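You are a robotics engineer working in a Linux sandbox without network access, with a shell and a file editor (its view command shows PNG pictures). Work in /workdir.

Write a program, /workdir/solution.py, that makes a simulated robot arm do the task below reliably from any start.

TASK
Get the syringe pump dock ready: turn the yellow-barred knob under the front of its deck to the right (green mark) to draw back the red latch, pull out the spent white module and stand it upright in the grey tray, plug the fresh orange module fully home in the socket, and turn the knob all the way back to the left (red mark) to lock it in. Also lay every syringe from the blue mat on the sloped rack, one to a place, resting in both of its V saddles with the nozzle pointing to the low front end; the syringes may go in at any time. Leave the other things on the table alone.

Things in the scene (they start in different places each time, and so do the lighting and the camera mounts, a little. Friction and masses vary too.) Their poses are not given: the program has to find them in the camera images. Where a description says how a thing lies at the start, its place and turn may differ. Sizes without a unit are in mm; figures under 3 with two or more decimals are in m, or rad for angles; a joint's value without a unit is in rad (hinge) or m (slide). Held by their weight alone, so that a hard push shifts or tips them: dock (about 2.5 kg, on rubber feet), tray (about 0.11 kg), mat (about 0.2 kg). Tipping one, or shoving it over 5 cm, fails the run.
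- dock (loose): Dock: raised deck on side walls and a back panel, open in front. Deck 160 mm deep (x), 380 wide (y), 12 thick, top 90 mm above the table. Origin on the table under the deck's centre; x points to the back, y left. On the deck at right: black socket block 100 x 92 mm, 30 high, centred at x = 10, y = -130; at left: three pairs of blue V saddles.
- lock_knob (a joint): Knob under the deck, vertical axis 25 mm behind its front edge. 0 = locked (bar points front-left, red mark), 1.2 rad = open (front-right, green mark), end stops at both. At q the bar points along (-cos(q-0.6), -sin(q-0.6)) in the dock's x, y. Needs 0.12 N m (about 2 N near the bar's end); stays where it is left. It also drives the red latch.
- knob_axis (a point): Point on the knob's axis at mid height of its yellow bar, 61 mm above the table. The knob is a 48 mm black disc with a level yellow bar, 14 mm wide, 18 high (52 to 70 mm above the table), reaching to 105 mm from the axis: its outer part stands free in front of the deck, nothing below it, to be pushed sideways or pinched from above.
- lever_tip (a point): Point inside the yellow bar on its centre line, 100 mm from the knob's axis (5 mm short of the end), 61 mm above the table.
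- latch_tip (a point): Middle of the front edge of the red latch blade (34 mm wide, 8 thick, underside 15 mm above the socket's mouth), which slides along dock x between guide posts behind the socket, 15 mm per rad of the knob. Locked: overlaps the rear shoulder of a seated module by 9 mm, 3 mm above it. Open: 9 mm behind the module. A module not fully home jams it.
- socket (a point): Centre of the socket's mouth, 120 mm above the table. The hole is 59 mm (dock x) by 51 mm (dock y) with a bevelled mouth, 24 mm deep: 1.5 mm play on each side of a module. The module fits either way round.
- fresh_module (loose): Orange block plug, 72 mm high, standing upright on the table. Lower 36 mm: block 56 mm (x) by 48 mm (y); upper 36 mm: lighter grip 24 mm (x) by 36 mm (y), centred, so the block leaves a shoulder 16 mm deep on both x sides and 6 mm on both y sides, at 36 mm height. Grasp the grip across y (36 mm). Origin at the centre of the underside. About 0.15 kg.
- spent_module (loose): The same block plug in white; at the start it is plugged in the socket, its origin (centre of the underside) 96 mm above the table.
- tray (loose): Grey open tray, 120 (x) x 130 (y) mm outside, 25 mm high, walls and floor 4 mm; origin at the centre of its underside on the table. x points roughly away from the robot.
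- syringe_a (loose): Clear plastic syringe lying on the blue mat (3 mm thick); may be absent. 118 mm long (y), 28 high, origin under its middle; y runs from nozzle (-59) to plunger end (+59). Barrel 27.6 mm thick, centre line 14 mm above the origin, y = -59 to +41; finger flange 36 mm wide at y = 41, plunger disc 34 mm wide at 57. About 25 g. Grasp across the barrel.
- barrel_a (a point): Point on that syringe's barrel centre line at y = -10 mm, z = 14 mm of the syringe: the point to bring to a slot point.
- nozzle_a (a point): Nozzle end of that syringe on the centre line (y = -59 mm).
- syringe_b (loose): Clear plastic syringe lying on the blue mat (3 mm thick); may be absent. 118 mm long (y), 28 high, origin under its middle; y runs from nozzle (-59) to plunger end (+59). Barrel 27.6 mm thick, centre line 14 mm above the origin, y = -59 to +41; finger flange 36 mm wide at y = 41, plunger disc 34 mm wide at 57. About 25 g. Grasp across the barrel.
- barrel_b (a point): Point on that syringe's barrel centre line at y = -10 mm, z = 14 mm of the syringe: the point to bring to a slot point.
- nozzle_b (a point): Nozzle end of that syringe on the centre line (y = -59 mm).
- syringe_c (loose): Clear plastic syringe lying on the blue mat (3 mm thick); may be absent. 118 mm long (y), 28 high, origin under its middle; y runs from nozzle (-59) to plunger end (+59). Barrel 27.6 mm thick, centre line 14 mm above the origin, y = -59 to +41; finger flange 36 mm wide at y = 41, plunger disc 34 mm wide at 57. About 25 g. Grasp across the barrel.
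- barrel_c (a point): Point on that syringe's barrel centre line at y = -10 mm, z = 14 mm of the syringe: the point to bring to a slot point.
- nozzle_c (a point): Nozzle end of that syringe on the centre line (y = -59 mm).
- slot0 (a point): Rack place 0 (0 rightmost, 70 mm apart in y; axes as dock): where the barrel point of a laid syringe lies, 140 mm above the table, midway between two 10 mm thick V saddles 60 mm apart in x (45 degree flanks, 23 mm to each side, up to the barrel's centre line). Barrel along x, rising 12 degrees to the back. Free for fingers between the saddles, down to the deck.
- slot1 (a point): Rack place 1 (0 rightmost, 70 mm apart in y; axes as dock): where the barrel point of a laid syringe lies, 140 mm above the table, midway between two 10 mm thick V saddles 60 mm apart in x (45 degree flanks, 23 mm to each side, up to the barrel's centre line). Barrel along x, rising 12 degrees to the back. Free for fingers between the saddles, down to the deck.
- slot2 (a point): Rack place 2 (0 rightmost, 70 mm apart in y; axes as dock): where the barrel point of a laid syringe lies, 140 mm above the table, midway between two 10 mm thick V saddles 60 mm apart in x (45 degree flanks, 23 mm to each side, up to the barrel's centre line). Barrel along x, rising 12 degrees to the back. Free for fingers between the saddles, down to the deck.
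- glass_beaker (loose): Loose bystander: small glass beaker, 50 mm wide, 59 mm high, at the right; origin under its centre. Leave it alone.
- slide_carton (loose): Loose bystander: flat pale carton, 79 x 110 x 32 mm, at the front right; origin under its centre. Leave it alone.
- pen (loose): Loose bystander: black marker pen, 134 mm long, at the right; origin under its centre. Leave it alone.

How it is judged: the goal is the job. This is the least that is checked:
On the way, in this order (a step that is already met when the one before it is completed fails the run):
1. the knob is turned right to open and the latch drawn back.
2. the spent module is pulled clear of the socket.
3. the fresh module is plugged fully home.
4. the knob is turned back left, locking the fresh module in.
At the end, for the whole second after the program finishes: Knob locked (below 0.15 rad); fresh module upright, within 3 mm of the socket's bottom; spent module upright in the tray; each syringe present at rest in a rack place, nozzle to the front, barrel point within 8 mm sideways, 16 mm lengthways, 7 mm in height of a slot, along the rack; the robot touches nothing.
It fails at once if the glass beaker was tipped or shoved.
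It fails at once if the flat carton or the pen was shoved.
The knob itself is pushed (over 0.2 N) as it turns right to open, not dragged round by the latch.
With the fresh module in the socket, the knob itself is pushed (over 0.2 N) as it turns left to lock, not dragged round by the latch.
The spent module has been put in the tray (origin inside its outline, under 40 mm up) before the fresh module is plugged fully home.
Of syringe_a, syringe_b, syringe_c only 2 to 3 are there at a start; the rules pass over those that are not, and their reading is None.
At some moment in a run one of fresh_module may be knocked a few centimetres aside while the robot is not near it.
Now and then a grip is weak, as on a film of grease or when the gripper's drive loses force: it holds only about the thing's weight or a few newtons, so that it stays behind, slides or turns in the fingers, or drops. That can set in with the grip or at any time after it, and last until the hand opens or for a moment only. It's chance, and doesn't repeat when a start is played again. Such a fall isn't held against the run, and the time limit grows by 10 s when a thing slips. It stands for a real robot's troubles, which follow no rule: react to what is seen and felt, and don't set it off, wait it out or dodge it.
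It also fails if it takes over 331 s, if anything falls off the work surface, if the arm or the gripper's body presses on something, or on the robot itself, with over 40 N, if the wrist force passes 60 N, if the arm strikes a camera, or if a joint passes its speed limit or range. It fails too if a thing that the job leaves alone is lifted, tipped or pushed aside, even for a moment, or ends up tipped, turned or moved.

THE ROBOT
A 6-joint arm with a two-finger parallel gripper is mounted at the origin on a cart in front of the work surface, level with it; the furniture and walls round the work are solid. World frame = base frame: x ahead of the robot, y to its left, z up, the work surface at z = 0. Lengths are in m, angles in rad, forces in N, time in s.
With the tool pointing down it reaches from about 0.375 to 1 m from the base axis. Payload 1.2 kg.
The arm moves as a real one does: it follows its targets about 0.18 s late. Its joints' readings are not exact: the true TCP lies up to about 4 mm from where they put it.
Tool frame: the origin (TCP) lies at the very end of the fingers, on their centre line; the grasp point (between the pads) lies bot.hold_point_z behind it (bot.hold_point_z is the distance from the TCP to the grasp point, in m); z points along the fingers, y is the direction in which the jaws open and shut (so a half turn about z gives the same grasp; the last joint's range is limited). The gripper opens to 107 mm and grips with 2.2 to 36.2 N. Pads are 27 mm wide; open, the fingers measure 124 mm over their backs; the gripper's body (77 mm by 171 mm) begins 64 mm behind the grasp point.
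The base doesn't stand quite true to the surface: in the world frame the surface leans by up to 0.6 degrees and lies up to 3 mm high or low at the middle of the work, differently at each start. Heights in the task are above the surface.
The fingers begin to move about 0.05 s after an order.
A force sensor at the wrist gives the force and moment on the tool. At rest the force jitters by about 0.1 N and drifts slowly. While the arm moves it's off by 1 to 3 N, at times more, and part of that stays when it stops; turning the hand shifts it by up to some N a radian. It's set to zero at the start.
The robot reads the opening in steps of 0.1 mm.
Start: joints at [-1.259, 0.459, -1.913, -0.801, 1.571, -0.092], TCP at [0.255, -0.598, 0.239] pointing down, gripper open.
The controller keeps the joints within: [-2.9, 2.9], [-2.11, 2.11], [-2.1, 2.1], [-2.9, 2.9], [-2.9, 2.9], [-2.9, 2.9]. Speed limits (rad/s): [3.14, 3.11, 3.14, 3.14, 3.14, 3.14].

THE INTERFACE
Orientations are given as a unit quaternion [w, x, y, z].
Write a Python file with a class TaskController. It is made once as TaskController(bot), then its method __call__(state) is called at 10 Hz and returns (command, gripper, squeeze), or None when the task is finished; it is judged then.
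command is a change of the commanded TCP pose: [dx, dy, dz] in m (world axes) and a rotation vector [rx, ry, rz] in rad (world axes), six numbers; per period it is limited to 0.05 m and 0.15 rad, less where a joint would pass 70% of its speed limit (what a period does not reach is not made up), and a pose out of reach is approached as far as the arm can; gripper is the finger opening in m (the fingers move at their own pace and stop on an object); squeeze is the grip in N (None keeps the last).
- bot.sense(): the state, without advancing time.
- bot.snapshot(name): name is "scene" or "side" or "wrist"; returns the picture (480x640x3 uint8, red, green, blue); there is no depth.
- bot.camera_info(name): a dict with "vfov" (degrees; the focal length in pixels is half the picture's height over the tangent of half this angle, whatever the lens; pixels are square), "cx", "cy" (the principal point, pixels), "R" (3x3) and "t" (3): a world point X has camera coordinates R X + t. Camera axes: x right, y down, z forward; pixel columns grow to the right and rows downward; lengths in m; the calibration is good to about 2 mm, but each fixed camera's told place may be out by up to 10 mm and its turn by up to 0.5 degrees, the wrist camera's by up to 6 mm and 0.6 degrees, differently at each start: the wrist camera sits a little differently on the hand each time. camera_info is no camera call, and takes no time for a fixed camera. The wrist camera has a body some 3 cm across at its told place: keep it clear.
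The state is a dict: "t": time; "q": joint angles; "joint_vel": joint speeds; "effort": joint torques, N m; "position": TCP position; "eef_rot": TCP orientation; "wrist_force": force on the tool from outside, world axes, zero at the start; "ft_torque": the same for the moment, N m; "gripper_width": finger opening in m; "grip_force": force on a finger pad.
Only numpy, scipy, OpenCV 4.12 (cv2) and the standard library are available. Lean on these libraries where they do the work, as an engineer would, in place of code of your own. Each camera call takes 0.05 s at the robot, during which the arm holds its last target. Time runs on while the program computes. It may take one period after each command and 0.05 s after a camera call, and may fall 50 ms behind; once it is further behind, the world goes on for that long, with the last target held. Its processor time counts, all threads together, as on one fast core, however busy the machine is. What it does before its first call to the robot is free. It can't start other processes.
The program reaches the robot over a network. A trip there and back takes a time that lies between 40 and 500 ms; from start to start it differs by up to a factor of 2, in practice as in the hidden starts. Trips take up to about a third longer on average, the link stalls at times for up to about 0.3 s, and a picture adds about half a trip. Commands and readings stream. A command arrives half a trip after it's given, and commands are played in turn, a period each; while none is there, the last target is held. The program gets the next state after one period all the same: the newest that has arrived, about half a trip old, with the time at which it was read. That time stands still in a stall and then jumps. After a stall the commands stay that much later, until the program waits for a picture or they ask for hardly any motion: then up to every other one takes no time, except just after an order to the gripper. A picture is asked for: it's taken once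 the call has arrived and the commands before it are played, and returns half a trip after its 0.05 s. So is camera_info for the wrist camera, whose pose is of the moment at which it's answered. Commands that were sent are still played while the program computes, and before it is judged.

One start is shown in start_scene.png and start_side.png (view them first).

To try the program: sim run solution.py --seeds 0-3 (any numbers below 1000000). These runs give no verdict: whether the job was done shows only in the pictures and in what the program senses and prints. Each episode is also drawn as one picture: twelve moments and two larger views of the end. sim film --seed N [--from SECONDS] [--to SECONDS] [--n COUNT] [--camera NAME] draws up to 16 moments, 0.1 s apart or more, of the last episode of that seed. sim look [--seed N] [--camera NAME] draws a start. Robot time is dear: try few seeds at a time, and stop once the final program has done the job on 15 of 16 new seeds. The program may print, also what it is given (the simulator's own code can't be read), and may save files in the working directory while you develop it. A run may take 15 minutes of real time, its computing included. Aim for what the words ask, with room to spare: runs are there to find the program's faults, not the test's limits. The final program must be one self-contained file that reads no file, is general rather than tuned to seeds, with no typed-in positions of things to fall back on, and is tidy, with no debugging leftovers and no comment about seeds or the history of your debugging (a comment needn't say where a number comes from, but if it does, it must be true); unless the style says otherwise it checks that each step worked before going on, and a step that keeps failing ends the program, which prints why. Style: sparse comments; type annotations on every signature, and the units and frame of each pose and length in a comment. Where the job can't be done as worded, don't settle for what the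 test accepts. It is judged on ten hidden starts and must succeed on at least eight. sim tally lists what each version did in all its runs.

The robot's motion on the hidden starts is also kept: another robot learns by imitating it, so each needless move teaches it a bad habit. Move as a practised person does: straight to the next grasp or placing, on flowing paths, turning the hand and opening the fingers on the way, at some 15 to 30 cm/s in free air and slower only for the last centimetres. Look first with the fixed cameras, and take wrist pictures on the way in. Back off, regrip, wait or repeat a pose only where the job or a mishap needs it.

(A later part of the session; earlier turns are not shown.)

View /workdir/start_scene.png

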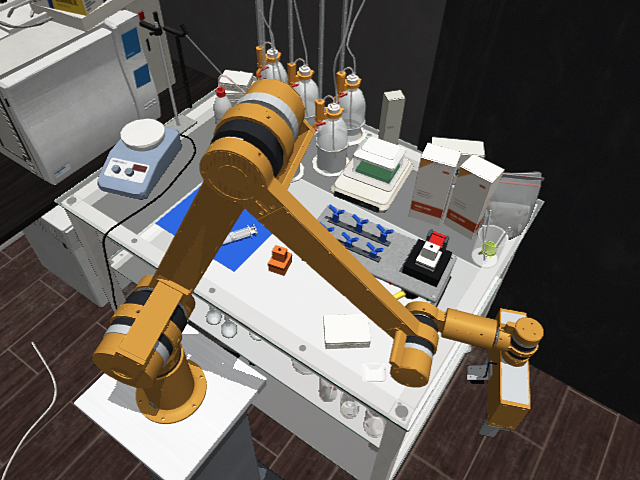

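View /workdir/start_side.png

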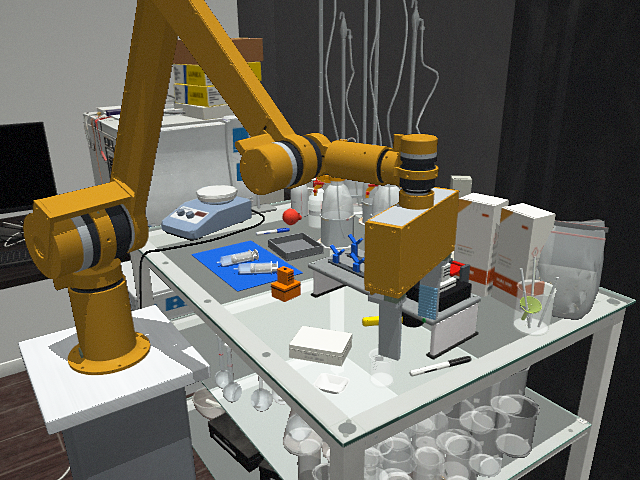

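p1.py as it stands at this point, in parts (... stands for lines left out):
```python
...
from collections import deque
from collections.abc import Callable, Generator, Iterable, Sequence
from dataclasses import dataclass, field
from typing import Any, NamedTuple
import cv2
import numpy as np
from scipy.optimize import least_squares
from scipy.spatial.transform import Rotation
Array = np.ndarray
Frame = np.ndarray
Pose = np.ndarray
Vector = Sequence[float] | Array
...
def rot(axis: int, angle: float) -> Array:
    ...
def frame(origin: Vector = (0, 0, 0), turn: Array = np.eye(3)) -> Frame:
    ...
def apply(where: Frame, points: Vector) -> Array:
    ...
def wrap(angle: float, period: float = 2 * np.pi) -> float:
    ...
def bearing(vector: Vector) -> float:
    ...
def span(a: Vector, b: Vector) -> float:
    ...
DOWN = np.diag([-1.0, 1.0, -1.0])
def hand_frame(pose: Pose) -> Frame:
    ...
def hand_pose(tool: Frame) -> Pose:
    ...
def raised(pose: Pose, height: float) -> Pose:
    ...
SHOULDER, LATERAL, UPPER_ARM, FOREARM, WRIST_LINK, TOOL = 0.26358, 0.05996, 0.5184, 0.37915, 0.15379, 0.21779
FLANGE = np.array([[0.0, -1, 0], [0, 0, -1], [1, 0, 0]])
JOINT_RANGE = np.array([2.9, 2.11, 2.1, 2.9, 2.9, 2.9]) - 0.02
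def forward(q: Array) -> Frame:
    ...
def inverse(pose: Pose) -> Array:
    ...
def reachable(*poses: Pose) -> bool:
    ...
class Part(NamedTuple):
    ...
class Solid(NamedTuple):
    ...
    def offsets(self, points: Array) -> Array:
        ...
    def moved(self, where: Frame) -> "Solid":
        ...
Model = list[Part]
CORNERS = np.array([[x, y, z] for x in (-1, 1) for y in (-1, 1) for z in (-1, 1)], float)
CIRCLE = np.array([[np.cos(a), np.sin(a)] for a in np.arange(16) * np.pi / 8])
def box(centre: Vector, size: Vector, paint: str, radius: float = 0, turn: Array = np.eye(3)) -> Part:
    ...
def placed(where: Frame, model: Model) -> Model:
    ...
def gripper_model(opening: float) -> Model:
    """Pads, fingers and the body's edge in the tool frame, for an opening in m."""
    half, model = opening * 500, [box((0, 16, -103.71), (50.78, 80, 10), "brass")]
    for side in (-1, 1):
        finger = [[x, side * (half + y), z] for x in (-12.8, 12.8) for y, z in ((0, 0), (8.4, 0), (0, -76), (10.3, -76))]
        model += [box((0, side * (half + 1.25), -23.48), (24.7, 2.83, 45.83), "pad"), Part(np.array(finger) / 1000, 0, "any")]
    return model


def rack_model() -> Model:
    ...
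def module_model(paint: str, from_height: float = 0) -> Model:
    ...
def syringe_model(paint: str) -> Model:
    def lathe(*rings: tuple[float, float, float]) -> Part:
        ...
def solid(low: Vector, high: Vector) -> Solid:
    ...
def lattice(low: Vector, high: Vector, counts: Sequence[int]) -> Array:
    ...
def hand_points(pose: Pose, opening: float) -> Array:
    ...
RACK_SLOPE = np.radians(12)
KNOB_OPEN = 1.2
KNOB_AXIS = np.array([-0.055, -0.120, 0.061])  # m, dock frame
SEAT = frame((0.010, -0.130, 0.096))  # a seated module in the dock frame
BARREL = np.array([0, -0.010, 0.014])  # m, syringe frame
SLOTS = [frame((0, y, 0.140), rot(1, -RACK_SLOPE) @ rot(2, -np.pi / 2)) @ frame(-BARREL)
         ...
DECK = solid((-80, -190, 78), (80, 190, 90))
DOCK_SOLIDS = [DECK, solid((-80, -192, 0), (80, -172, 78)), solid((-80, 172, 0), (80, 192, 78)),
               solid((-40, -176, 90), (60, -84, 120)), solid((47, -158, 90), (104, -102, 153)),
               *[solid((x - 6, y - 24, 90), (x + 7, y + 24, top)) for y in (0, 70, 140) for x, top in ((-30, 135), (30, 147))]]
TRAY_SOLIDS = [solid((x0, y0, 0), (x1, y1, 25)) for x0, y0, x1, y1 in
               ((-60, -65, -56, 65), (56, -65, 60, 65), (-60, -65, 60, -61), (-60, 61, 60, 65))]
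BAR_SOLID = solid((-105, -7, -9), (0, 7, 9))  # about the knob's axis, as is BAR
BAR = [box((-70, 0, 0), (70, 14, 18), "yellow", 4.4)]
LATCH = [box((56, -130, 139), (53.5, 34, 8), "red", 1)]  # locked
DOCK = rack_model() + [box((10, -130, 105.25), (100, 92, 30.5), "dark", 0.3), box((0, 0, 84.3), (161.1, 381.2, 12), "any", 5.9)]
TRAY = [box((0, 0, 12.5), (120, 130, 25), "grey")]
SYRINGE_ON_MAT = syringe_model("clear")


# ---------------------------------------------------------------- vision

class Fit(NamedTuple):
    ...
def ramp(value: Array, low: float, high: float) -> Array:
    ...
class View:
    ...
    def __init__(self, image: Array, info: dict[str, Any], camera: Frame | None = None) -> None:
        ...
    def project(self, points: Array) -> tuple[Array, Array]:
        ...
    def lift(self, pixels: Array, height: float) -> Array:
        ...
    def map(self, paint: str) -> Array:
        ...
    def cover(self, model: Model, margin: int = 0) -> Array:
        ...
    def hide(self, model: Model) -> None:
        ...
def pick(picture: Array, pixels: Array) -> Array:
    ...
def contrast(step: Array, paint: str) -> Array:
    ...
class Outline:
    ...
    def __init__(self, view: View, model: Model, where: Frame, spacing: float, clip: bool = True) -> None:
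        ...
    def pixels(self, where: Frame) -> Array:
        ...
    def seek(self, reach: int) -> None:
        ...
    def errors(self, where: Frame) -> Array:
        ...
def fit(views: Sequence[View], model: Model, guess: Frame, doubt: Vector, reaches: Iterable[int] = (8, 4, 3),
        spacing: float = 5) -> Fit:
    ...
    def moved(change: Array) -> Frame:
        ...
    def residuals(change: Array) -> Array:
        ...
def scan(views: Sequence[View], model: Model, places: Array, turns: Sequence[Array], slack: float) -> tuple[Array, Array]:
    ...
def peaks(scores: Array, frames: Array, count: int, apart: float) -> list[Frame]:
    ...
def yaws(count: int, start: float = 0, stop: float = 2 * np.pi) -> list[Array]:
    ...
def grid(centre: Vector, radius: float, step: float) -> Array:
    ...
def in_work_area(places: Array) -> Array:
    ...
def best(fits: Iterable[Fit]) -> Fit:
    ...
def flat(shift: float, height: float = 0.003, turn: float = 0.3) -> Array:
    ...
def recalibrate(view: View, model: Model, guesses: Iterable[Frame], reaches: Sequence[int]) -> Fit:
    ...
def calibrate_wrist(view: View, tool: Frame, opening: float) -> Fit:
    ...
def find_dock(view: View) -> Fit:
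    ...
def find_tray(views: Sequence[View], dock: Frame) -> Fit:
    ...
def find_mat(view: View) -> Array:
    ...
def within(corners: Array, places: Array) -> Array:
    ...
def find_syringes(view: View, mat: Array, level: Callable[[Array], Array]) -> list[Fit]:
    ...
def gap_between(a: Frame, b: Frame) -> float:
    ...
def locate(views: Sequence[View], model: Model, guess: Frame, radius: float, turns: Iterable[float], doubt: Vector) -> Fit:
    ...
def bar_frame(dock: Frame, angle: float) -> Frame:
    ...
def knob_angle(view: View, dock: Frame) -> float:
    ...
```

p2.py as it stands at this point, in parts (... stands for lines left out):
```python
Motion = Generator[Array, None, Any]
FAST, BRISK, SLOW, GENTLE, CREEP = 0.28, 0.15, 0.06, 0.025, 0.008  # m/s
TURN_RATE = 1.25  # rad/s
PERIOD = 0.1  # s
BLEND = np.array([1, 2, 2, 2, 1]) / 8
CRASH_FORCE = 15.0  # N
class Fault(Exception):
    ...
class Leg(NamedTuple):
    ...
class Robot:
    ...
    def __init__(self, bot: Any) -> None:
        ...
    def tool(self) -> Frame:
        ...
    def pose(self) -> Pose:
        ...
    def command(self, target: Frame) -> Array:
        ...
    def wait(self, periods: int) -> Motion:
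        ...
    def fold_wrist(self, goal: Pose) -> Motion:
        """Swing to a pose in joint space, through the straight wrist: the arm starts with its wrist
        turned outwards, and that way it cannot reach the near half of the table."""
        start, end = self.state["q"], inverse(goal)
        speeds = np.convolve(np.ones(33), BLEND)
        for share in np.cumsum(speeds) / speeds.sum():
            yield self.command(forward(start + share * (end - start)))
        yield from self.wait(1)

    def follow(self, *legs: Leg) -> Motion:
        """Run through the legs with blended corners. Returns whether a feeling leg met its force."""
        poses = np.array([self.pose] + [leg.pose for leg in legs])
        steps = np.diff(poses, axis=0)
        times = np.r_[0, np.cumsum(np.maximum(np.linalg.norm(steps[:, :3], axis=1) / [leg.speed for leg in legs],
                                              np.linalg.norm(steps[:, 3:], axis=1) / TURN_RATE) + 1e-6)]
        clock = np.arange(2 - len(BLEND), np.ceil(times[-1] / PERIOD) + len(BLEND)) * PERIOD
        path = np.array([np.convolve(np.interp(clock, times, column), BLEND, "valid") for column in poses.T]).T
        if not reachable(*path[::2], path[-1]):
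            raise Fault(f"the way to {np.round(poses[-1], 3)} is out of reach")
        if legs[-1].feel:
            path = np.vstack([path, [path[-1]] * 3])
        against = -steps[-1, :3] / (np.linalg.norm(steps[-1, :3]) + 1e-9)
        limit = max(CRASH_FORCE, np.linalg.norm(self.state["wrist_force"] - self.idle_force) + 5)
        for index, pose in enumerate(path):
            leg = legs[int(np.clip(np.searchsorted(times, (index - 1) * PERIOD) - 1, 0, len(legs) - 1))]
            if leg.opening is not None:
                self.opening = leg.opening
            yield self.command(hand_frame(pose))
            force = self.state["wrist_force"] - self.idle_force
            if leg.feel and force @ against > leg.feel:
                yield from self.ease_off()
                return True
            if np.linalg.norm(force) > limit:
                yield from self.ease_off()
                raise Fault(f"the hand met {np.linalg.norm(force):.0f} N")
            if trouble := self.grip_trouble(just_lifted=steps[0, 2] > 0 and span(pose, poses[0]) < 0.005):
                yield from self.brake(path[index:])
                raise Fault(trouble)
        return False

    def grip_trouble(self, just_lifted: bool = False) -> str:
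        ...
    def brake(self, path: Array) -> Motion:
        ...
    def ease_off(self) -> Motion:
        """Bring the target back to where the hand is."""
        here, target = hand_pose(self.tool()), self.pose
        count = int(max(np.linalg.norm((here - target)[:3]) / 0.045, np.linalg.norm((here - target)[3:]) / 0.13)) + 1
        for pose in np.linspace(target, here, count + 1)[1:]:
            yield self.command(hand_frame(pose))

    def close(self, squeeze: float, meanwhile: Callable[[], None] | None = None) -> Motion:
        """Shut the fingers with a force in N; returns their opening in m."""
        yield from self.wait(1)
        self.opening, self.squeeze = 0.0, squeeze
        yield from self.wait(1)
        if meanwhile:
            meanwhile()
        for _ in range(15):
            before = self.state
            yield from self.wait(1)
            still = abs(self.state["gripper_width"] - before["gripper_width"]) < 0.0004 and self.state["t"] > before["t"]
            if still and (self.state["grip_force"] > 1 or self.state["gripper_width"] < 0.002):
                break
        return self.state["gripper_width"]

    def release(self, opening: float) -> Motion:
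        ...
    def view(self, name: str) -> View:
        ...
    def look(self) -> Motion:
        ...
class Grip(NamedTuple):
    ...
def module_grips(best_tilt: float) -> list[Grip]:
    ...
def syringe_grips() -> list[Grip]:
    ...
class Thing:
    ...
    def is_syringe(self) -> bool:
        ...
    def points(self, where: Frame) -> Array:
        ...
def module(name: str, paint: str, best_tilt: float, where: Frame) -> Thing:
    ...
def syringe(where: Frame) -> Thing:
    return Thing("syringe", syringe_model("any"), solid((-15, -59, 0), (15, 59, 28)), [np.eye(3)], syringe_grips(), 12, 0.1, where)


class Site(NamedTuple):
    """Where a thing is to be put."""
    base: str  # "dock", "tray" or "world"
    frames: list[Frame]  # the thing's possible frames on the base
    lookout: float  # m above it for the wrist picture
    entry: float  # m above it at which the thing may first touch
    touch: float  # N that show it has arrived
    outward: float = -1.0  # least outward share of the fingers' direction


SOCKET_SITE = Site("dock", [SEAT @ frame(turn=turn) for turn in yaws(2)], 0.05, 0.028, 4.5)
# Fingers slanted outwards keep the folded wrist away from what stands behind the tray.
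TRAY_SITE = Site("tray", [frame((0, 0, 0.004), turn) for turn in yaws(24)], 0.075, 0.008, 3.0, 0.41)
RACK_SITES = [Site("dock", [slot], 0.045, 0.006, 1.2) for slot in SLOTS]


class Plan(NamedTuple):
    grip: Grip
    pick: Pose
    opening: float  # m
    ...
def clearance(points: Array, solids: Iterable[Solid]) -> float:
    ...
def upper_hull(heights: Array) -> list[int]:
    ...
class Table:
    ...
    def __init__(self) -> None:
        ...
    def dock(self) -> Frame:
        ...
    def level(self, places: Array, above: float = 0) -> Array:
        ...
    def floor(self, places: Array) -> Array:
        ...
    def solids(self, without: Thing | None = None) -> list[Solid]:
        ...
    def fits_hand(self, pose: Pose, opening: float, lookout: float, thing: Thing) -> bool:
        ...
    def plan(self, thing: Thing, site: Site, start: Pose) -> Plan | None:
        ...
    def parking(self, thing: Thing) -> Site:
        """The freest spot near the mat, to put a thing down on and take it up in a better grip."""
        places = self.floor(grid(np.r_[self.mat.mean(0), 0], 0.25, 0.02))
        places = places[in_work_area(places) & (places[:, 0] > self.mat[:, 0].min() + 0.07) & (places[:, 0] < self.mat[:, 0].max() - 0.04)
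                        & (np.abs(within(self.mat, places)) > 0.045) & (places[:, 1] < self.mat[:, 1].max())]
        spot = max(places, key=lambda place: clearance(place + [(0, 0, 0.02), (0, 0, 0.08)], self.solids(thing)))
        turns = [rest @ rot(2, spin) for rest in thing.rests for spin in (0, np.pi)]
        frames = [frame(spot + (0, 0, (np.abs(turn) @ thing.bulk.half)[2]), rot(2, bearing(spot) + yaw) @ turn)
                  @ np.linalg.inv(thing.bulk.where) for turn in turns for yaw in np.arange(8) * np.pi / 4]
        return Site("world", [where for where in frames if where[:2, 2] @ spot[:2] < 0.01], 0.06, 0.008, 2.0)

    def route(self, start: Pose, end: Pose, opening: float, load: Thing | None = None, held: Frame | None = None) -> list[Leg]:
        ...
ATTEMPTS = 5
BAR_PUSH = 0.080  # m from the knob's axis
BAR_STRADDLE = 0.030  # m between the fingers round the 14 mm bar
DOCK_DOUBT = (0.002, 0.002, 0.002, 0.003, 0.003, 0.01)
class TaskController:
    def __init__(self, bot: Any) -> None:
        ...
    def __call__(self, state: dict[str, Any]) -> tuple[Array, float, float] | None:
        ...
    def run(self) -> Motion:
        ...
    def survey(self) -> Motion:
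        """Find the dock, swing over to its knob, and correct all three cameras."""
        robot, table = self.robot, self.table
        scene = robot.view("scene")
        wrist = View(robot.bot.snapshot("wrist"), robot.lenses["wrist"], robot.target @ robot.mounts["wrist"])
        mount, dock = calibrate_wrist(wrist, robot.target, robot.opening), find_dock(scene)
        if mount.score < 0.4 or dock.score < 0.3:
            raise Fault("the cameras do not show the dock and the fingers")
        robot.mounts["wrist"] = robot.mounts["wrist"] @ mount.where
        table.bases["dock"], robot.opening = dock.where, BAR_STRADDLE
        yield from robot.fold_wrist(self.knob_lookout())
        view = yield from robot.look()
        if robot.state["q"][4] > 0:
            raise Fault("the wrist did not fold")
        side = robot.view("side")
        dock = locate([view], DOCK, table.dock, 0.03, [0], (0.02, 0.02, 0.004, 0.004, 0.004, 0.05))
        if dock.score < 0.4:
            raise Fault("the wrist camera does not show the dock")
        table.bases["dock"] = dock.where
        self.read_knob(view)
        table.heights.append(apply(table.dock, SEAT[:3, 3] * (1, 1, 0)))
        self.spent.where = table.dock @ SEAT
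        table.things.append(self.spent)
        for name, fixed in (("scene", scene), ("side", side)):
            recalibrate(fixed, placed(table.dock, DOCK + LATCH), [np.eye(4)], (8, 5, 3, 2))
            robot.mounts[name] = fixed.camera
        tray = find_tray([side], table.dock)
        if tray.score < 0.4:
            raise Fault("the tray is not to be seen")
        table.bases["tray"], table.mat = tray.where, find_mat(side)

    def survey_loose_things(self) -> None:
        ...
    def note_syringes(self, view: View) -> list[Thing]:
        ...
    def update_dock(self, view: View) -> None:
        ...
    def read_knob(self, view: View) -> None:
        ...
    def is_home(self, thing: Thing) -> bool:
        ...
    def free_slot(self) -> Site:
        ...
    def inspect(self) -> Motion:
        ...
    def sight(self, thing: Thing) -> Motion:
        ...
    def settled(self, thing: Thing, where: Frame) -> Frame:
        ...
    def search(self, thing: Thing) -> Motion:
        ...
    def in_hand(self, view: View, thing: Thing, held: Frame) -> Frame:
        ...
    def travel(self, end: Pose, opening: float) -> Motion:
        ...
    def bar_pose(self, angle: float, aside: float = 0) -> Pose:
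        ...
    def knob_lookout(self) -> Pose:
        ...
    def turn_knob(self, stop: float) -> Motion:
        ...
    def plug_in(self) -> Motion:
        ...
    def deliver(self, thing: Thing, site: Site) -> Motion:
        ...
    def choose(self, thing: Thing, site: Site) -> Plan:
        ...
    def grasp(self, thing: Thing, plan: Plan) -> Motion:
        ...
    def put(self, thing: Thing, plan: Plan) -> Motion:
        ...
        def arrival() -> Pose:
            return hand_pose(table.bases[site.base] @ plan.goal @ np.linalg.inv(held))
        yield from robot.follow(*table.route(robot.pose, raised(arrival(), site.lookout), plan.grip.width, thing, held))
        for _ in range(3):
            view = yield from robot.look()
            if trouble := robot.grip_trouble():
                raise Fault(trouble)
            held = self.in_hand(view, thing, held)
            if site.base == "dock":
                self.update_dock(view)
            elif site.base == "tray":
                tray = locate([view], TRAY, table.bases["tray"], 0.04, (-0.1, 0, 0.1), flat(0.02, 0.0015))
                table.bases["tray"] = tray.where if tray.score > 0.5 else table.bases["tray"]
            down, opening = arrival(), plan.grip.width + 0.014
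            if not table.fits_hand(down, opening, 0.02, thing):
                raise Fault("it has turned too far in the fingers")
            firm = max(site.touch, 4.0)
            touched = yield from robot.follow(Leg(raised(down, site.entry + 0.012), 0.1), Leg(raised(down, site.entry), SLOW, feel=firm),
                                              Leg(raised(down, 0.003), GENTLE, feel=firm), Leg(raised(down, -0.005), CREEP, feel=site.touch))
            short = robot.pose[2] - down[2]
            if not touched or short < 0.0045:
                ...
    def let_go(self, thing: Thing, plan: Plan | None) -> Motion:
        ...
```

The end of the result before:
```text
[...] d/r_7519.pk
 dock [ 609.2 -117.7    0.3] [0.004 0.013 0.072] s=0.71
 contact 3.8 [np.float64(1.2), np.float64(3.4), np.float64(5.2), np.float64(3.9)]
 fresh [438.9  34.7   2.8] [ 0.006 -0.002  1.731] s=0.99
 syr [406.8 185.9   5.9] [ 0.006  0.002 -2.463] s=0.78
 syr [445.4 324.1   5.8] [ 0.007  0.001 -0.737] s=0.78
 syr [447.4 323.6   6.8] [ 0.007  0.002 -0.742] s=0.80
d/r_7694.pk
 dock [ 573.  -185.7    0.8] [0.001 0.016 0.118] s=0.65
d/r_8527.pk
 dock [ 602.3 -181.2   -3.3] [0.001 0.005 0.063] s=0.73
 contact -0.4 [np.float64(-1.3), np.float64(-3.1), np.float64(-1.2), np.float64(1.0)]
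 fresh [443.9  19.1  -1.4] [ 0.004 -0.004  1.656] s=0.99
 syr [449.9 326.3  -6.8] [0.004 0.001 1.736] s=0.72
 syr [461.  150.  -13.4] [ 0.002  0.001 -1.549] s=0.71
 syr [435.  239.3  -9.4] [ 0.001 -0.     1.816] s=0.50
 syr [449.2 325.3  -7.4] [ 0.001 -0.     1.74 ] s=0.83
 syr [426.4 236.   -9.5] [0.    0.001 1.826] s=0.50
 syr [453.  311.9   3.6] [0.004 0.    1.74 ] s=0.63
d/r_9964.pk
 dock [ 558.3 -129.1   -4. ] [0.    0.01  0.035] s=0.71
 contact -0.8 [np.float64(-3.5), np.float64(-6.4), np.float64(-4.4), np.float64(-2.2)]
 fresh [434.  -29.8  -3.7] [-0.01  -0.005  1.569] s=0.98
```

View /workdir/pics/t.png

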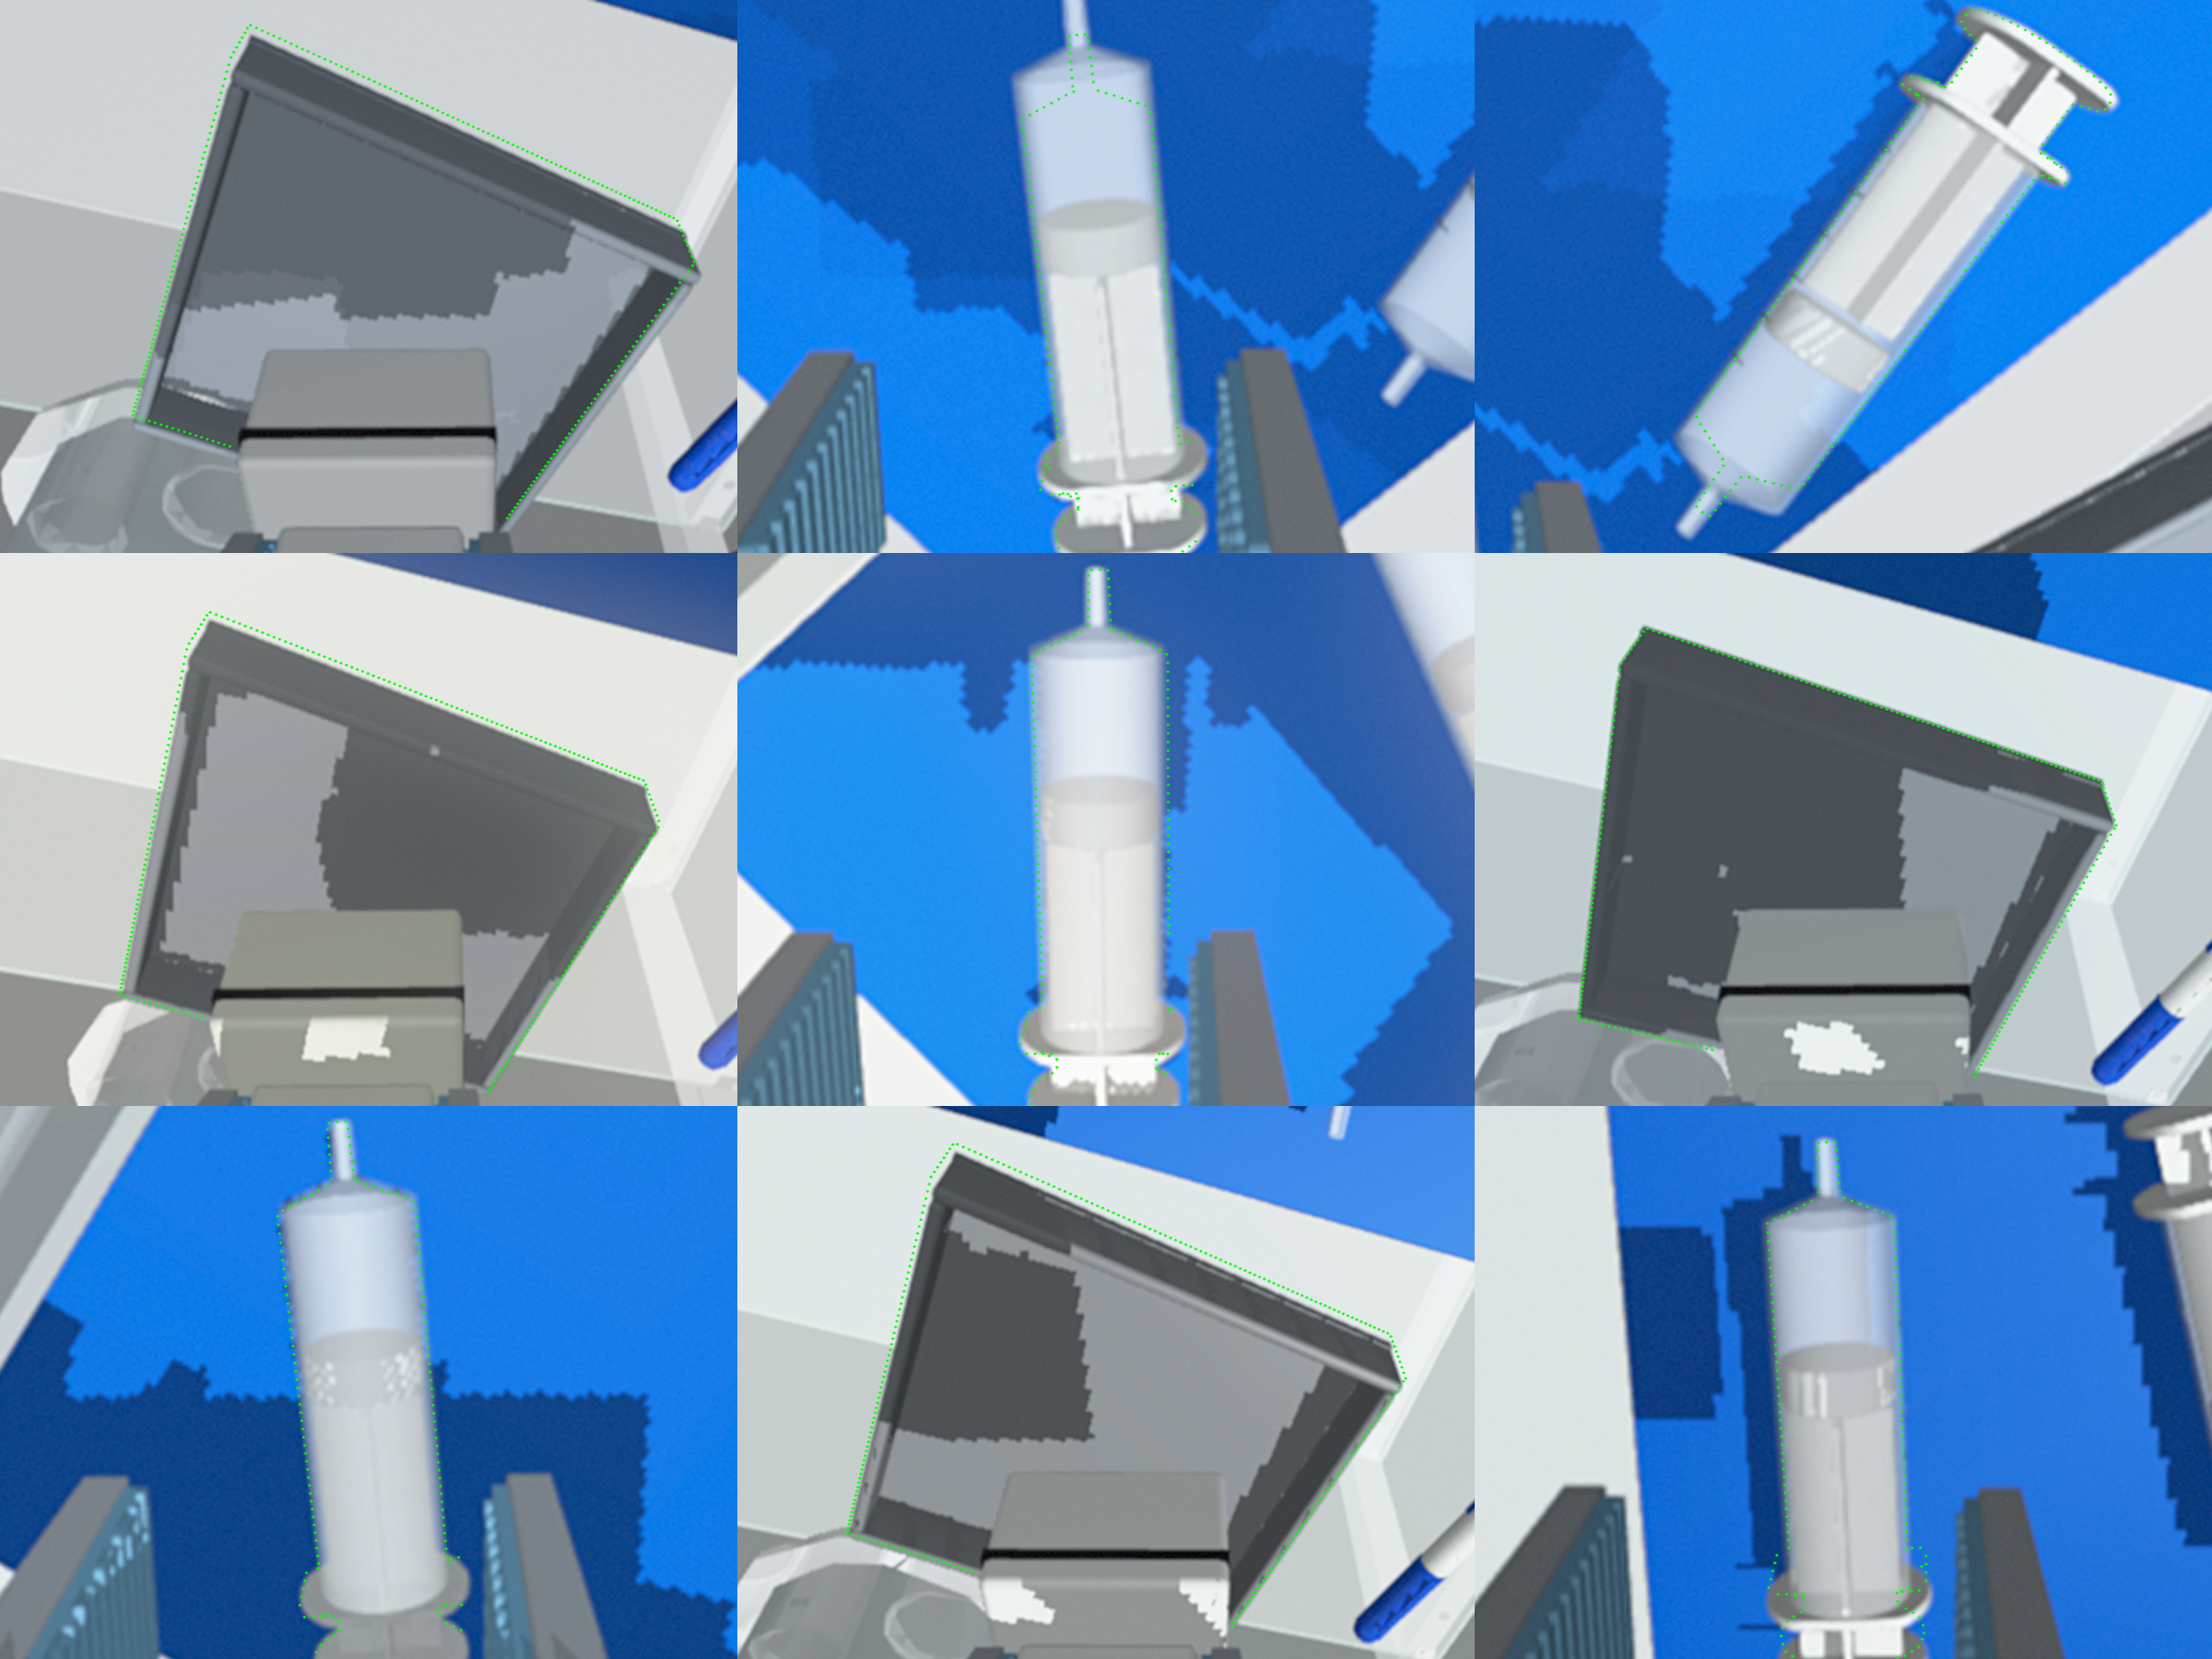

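```bash
cd /workdir; python3 - <<'E'
s=open('p1.py').read()
s=s.replace("-103.71","-105.5").replace("-23.48","-25.3").replace("((0, 0), (8.4, 0), (0, -76), (10.3, -76))","((0, -1.8), (8.4, -1.8), (0, -77.8), (10.3, -77.8))")
s=s.replace('(120, 130, 25), "grey")','(120, 130, 25), "grey", 2)')
open('p1.py','w').write(s)
s=open('p2.py').read()
s=s.replace("        if legs[-1].feel:\n","        if legs[-1].speed == CREEP:\n")
s=s.replace("        limit = max(CRASH_FORCE, np.linalg.norm(self.state[\"wrist_force\"] - self.idle_force) + 5)\n","").replace("if np.linalg.norm(force) > limit:","if np.linalg.norm(force) > CRASH_FORCE and index > 6:  # earlier readings stem from the last path")
s=s.replace('''        yield from self.wait(1)
        self.opening, self.squeeze = 0.0, squeeze
        yield from self.wait(1)
        if meanwhile:
            meanwhile()
''','''        self.opening, self.squeeze = 0.0, squeeze
        yield from self.wait(1)
''').replace(", meanwhile: Callable[[], None] | None = None","")
s=s.replace("    touch: float  # N","    play: float  # m by which its height may be out\n    touch: float  # N")
s=s.replace("0.05, 0.028, 4.5)","0.05, 0.028, 0.0025, 4.5)").replace("0.075, 0.008, 3.0, 0.41","0.075, 0.010, 0.005, 3.0, 0.41").replace("0.045, 0.006, 1.2","0.045, 0.006, 0.003, 1.2").replace("0.06, 0.008, 2.0","0.06, 0.012, 0.006, 2.0")
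s=s.replace("Leg(raised(down, 0.003), GENTLE, feel=firm), Leg(raised(down, -0.005), CREEP, feel=site.touch))","Leg(raised(down, site.play), GENTLE, feel=firm),\n                                              Leg(raised(down, -site.play - 0.002), CREEP, feel=site.touch))").replace("short < 0.0045","short < site.play + 0.0025")
s=s.replace("flat(0.02, 0.0015))\n                table.bases[\"tray\"] = tray.where if tray.score > 0.5 else table.bases[\"tray\"]","flat(0.02, 0.0001))\n                table.bases[\"tray\"] = tray.where if tray.score > 0.4 else table.bases[\"tray\"]")
s=s.replace("        table.bases[\"tray\"], table.mat = tray.where, find_mat(side)","        table.bases[\"tray\"] = frame(table.level(tray.where[:3, 3]), tray.where[:3, :3])\n        table.mat = find_mat(side)")
open('p2.py','w').write(s)
E
cat p1.py p2.py hook.py > dev.py; sim run dev.py --seeds 5-8 | grep -v drawn
```

```text
seed 5: ran (2.09 s, 0.12 s of it while the program computed)
  peaks (forces smoothed over 0.04 s; joint_speed as a share of its limit): {'wrist_N': 0.02, 'joint_speed': 0.0}
  printed:
    d/q_8045.pk
    Stopped: the cameras do not show the dock and the fingers
seed 6: ran (59.87 s, 1.45 s of it while the program computed)
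  peaks (forces smoothed over 0.04 s; joint_speed as a share of its limit): {'wrist_N': 13.0, 'joint_speed': 0.48}
  printed:
    d/q_5005.pk
    5.8 read_knob 0.075 [0.76, 0.81, 0.75, 0.72, 0.7, 0.84, 0.84, 0.96]
    5.8 survey dock [ 615.4 -169.8    1.1] [-0.001  0.012 -0.032] tray [631.2 298.1   1.1] [ 0.     0.001 -0.2  ] [0.77, 0.7, 1.0, 0.67, 0.28]
    9.1 read_knob 1.198 [0.67]
    11.5 update_dock [ 617.  -171.4    1. ] [-0.002  0.015 -0.036] [0.67]
    11.5 sight spent module[ 623.7 -301.7   97. ] [-0.004  0.016 -0.04 ] [1.0]
    13.4 grasp [ 0.6279 -0.3017  0.1441 -0.0378  0.4336 -0.004 ] w=0.036 skew=0.0 o=0.054 tray []
    17.4 in_hand [-0.9  0.   0. ] [0.    0.011 0.   ] [0.71, 0.52]
    19.8 put [0.1 1.  1.3] [-0.     0.     0.001] [0.66, 0.65]
    20.1 survey_loose_things [[0.633, 0.297], [0.448, 0.185], [0.488, 0.27], [0.452, -0.002]] [1.0, 0.58, 0.69, 0.47, 0.94, 0.42]
    23.1 sight fresh module[453.7  -1.1   4.2] [ 0.003 -0.001  1.179] [0.98, 0.37]
    25.0 grasp [0.4545 0.0006 0.0489 1.1786 0.2515 0.0026] w=0.036 skew=0.0 o=0.054 dock []
    28.0 in_hand [ 1.4  0.  -1. ] [0.    0.008 0.   ] [0.85, 0.84]
    28.0 update_dock [ 615.3 -170.9    1.1] [ 0.001  0.018 -0.032] [0.7]
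    30.7 put [-0.1 -0.2  0.5] [ 0.     0.001 -0.   ] []
    32.7 update_dock [ 614.5 -171.1    1.3] [-0.005  0.015 -0.034] [0.86]
    32.7 read_knob 1.2 [0.88]
    32.7 plug_in [ 0.2 -0.8 -1.4] [0.038 0.009 0.006] [0.85]
    35.7 read_knob 0.008 [0.86]
    39.0 sight syringe[447.4 183.1   6.9] [ 0.001  0.    -2.212] [0.64, 0.34, 0.3, 0.27, 0.26, 0.25]
    41.1 grasp [ 0.4418  0.1873  0.0129 -0.6411  0.001   0.0002] w=0.0274 skew=0 o=0.045 dock []
    44.1 in_hand [0. 0. 0.] [0. 0. 0.] [0.89, 0.37]
    44.1 update_dock [ 616.6 -171.5    1.8] [-0.002  0.018 -0.029] [0.79]
    45.9 put [0.5 0.5 1.7] [-0.     0.001 -0.   ] []
    48.8 sight syringe[493.  267.3   6.8] [0.001 0.001 0.279] [0.62, 0.27]
    50.9 grasp [0.4949 0.2606 0.0128 1.8494 0.0011 0.0007] w=0.0274 skew=0 o=0.045 dock []
    54.1 in_hand [0. 0. 0.] [0. 0. 0.] [0.88, 0.44]
    54.1 update_dock [ 616.  -171.5    2.2] [-0.002  0.02  -0.033] [0.77]
    56.1 put [0.  0.2 0.6] [ 0.     0.001 -0.   ] []
    57.6 update_dock [ 615.6 -172.     2.9] [-0.002  0.023 -0.031] [0.66]
    58.3 inspect (True, [(np.False_, [2.0, -0.0, 139.0]), (np.False_, [-2.0, 70.0, 139.0])]) [0.36, 0.21, 0.34, 0.19, 0.17, 0.1, 0.65, 0.26]
    Done: the dock is ready
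seed 7: ran (57.02 s, 1.76 s of it while the program computed)
  peaks (forces smoothed over 0.04 s; joint_speed as a share of its limit): {'wrist_N': 12.32, 'joint_speed': 0.55}
  printed:
    d/q_4724.pk
    5.0 read_knob 0.016 [0.81, 0.8, 0.48, 0.46, 0.29, 0.91, 0.91, 0.96]
    5.0 survey dock [ 553.3 -147.5    1.1] [ 0.01   0.006 -0.071] tray [617.8 292.   -0.3] [ 0.    -0.001  0.215] [0.5, 0.65, 0.87, 0.64, 0.5]
    8.3 read_knob 1.202 [1.0]
    10.8 update_dock [ 554.6 -150.4    0.6] [ 0.006  0.001 -0.075] [0.75]
    10.8 sight spent module[ 555.2 -281.4   95.3] [ 0.005  0.002 -0.08 ] [1.0]
    12.7 grasp [ 0.5588 -0.282   0.1424 -0.0826  0.4478  0.0061] w=0.036 skew=0.0 o=0.054 tray []
    16.5 in_hand [-0.2  0.   0.6] [ 0. -0.  0.] [0.51, 0.57]
    18.5 put [0.1 1.2 5. ] [-0.     0.001  0.001] [0.91, 0.64]
    18.7 survey_loose_things [[0.618, 0.279], [0.421, 0.328], [0.409, 0.177], [0.377, -0.063]] [1.0, 0.5, 0.84, 0.59, 0.86, 0.63]
    21.7 sight fresh module[378.6 -64.4   1. ] [ 0.004 -0.005  0.676] [0.99, 0.48]
    23.5 grasp [ 0.3801 -0.0634  0.0458  0.6754  0.2547  0.0038] w=0.036 skew=0.0 o=0.054 dock []
    26.1 in_hand [1.3 0.  0.4] [ 0.    -0.002  0.   ] [0.94, 0.94]
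    26.1 update_dock [ 554.1 -150.1    0.6] [ 0.008  0.005 -0.075] [0.78]
    28.6 put [ 0.  -0.2  0.8] [ 0.     0.001 -0.   ] []
    30.3 update_dock [ 553.2 -149.     0.6] [ 0.004  0.003 -0.075] [0.9]
    30.3 read_knob 1.201 [0.96]
    30.3 plug_in [ 0.1 -0.8 -0.9] [0.04  0.007 0.006] [0.75]
    33.3 read_knob 0.003 [0.84]
    36.6 sight syringe[409.7 174.1   6.2] [0.    0.    2.924] [0.31, 0.32, 0.34, 0.21, 0.27, 0.17, 0.83, 0.66]
    38.7 grasp [ 0.4112  0.1809  0.0122 -1.7884  0.      0.    ] w=0.0274 skew=0 o=0.045 dock []
    41.6 in_hand [0. 0. 0.] [0. 0. 0.] [0.98, 0.42]
    41.6 update_dock [ 555.1 -150.4    1. ] [ 0.008  0.006 -0.072] [0.78]
    43.6 put [0.1 0.2 0.5] [-0.     0.001 -0.   ] []
    47.0 sight syringe[421.7 323.2   7.4] [ 0.001  0.001 -1.863] [0.6, 0.38, 0.25, 0.23, 0.04, 0.25]
    49.0 grasp [ 0.415   0.3252  0.0134 -0.2921  0.0013  0.0005] w=0.0274 skew=0 o=0.045 dock []
    51.9 in_hand [0. 0. 0.] [0. 0. 0.] [0.93, 0.46]
    51.9 update_dock [ 555.7 -151.1    1.2] [ 0.007  0.008 -0.073] [0.77]
    53.7 put [0.7 0.6 1.3] [ 0.     0.001 -0.   ] []
    55.0 update_dock [ 554.8 -151.     1.7] [ 0.008  0.01  -0.073] [0.66]
    55.5 inspect (True, [(np.False_, [1.0, 70.0, 141.0]), (np.False_, [-1.0, -1.0, 139.0])]) [0.39, 0.36, 0.35, 0.23, 0.25, 0.16, 0.5, 0.63]
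    Done: the dock is ready
seed 8: ran (51.72 s, 1.27 s of it while the program computed)
  peaks (forces smoothed over 0.04 s; joint_speed as a share of its limit): {'wrist_N': 11.63, 'joint_speed': 0.54}
  printed:
    d/q_3057.pk
    5.8 read_knob 0.065 [0.82, 0.8, 0.65, 0.65, 0.63, 0.83, 0.59, 0.96]
    5.8 survey dock [597.5 -99.5  -0.8] [-0.002  0.009  0.096] tray [602.2 302.7  -0.6] [ 0.     0.    -0.144] [0.6, 0.7, 0.8, 0.63, 0.59]
    9.2 read_knob 1.198 [0.72]
    11.8 update_dock [ 597.8 -101.3   -1.2] [-0.005  0.013  0.095] [0.75]
    11.8 sight spent module[ 621.5 -229.4   94.8] [-0.006  0.014  0.088] [0.98]
    13.8 grasp [ 0.6256 -0.2287  0.1419  0.0905  0.436  -0.0061] w=0.036 skew=0.0 o=0.054 tray []
    17.5 in_hand [0.2 0.  0.9] [ 0.    -0.004  0.   ] [0.78, 0.62]
    20.2 put [ 0.2  1.  -0.1] [0.    0.    0.001] [0.99, 0.99]
    20.6 survey_loose_things [[0.612, 0.305], [0.394, 0.291], [0.422, 0.17], [0.452, -0.066]] [1.0, 0.56, 0.72, 0.49, 0.72, 0.74]
    23.5 sight fresh module[451.2 -66.2   1.2] [0.006 0.    2.272] [0.98, 0.48]
    25.4 grasp [ 0.4527 -0.0675  0.0459 -0.8679  0.25   -0.0063] w=0.036 skew=0.0 o=0.054 dock []
    28.1 in_hand [ 0.1 -0.  -0.2] [-0.    -0.006  0.   ] [0.76, 0.69]
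    28.1 update_dock [ 597.5 -101.3   -1.1] [-0.002  0.015  0.098] [0.82]
    30.6 put [0.1 0.3 1.3] [-0.001 -0.001 -0.   ] []
    32.5 update_dock [ 596.8 -100.5   -1.2] [-0.006  0.013  0.095] [0.87]
    32.5 read_knob 1.199 [0.96]
    32.5 plug_in [-0.  -0.2 -0.7] [0.01  0.001 0.   ] [0.4]
    35.6 read_knob 0.005 [0.83]
    39.2 sight syringe[426.1 173.4   3.7] [0.002 0.001 2.014] [0.58, 0.34, 0.37, 0.44, 0.29, 0.28]
    41.5 grasp [ 0.4324  0.1764  0.0097 -2.598   0.002   0.0005] w=0.0274 skew=-0.1 o=0.048 dock []
    Trouble with the syringe: its place in the fingers is unclear
    Trouble with the syringe: lost
    Trouble with the syringe: lost
    Trouble with the syringe: lost
    Trouble with the syringe: lost
    Stopped: the syringe could not be put in its place
4 run
```

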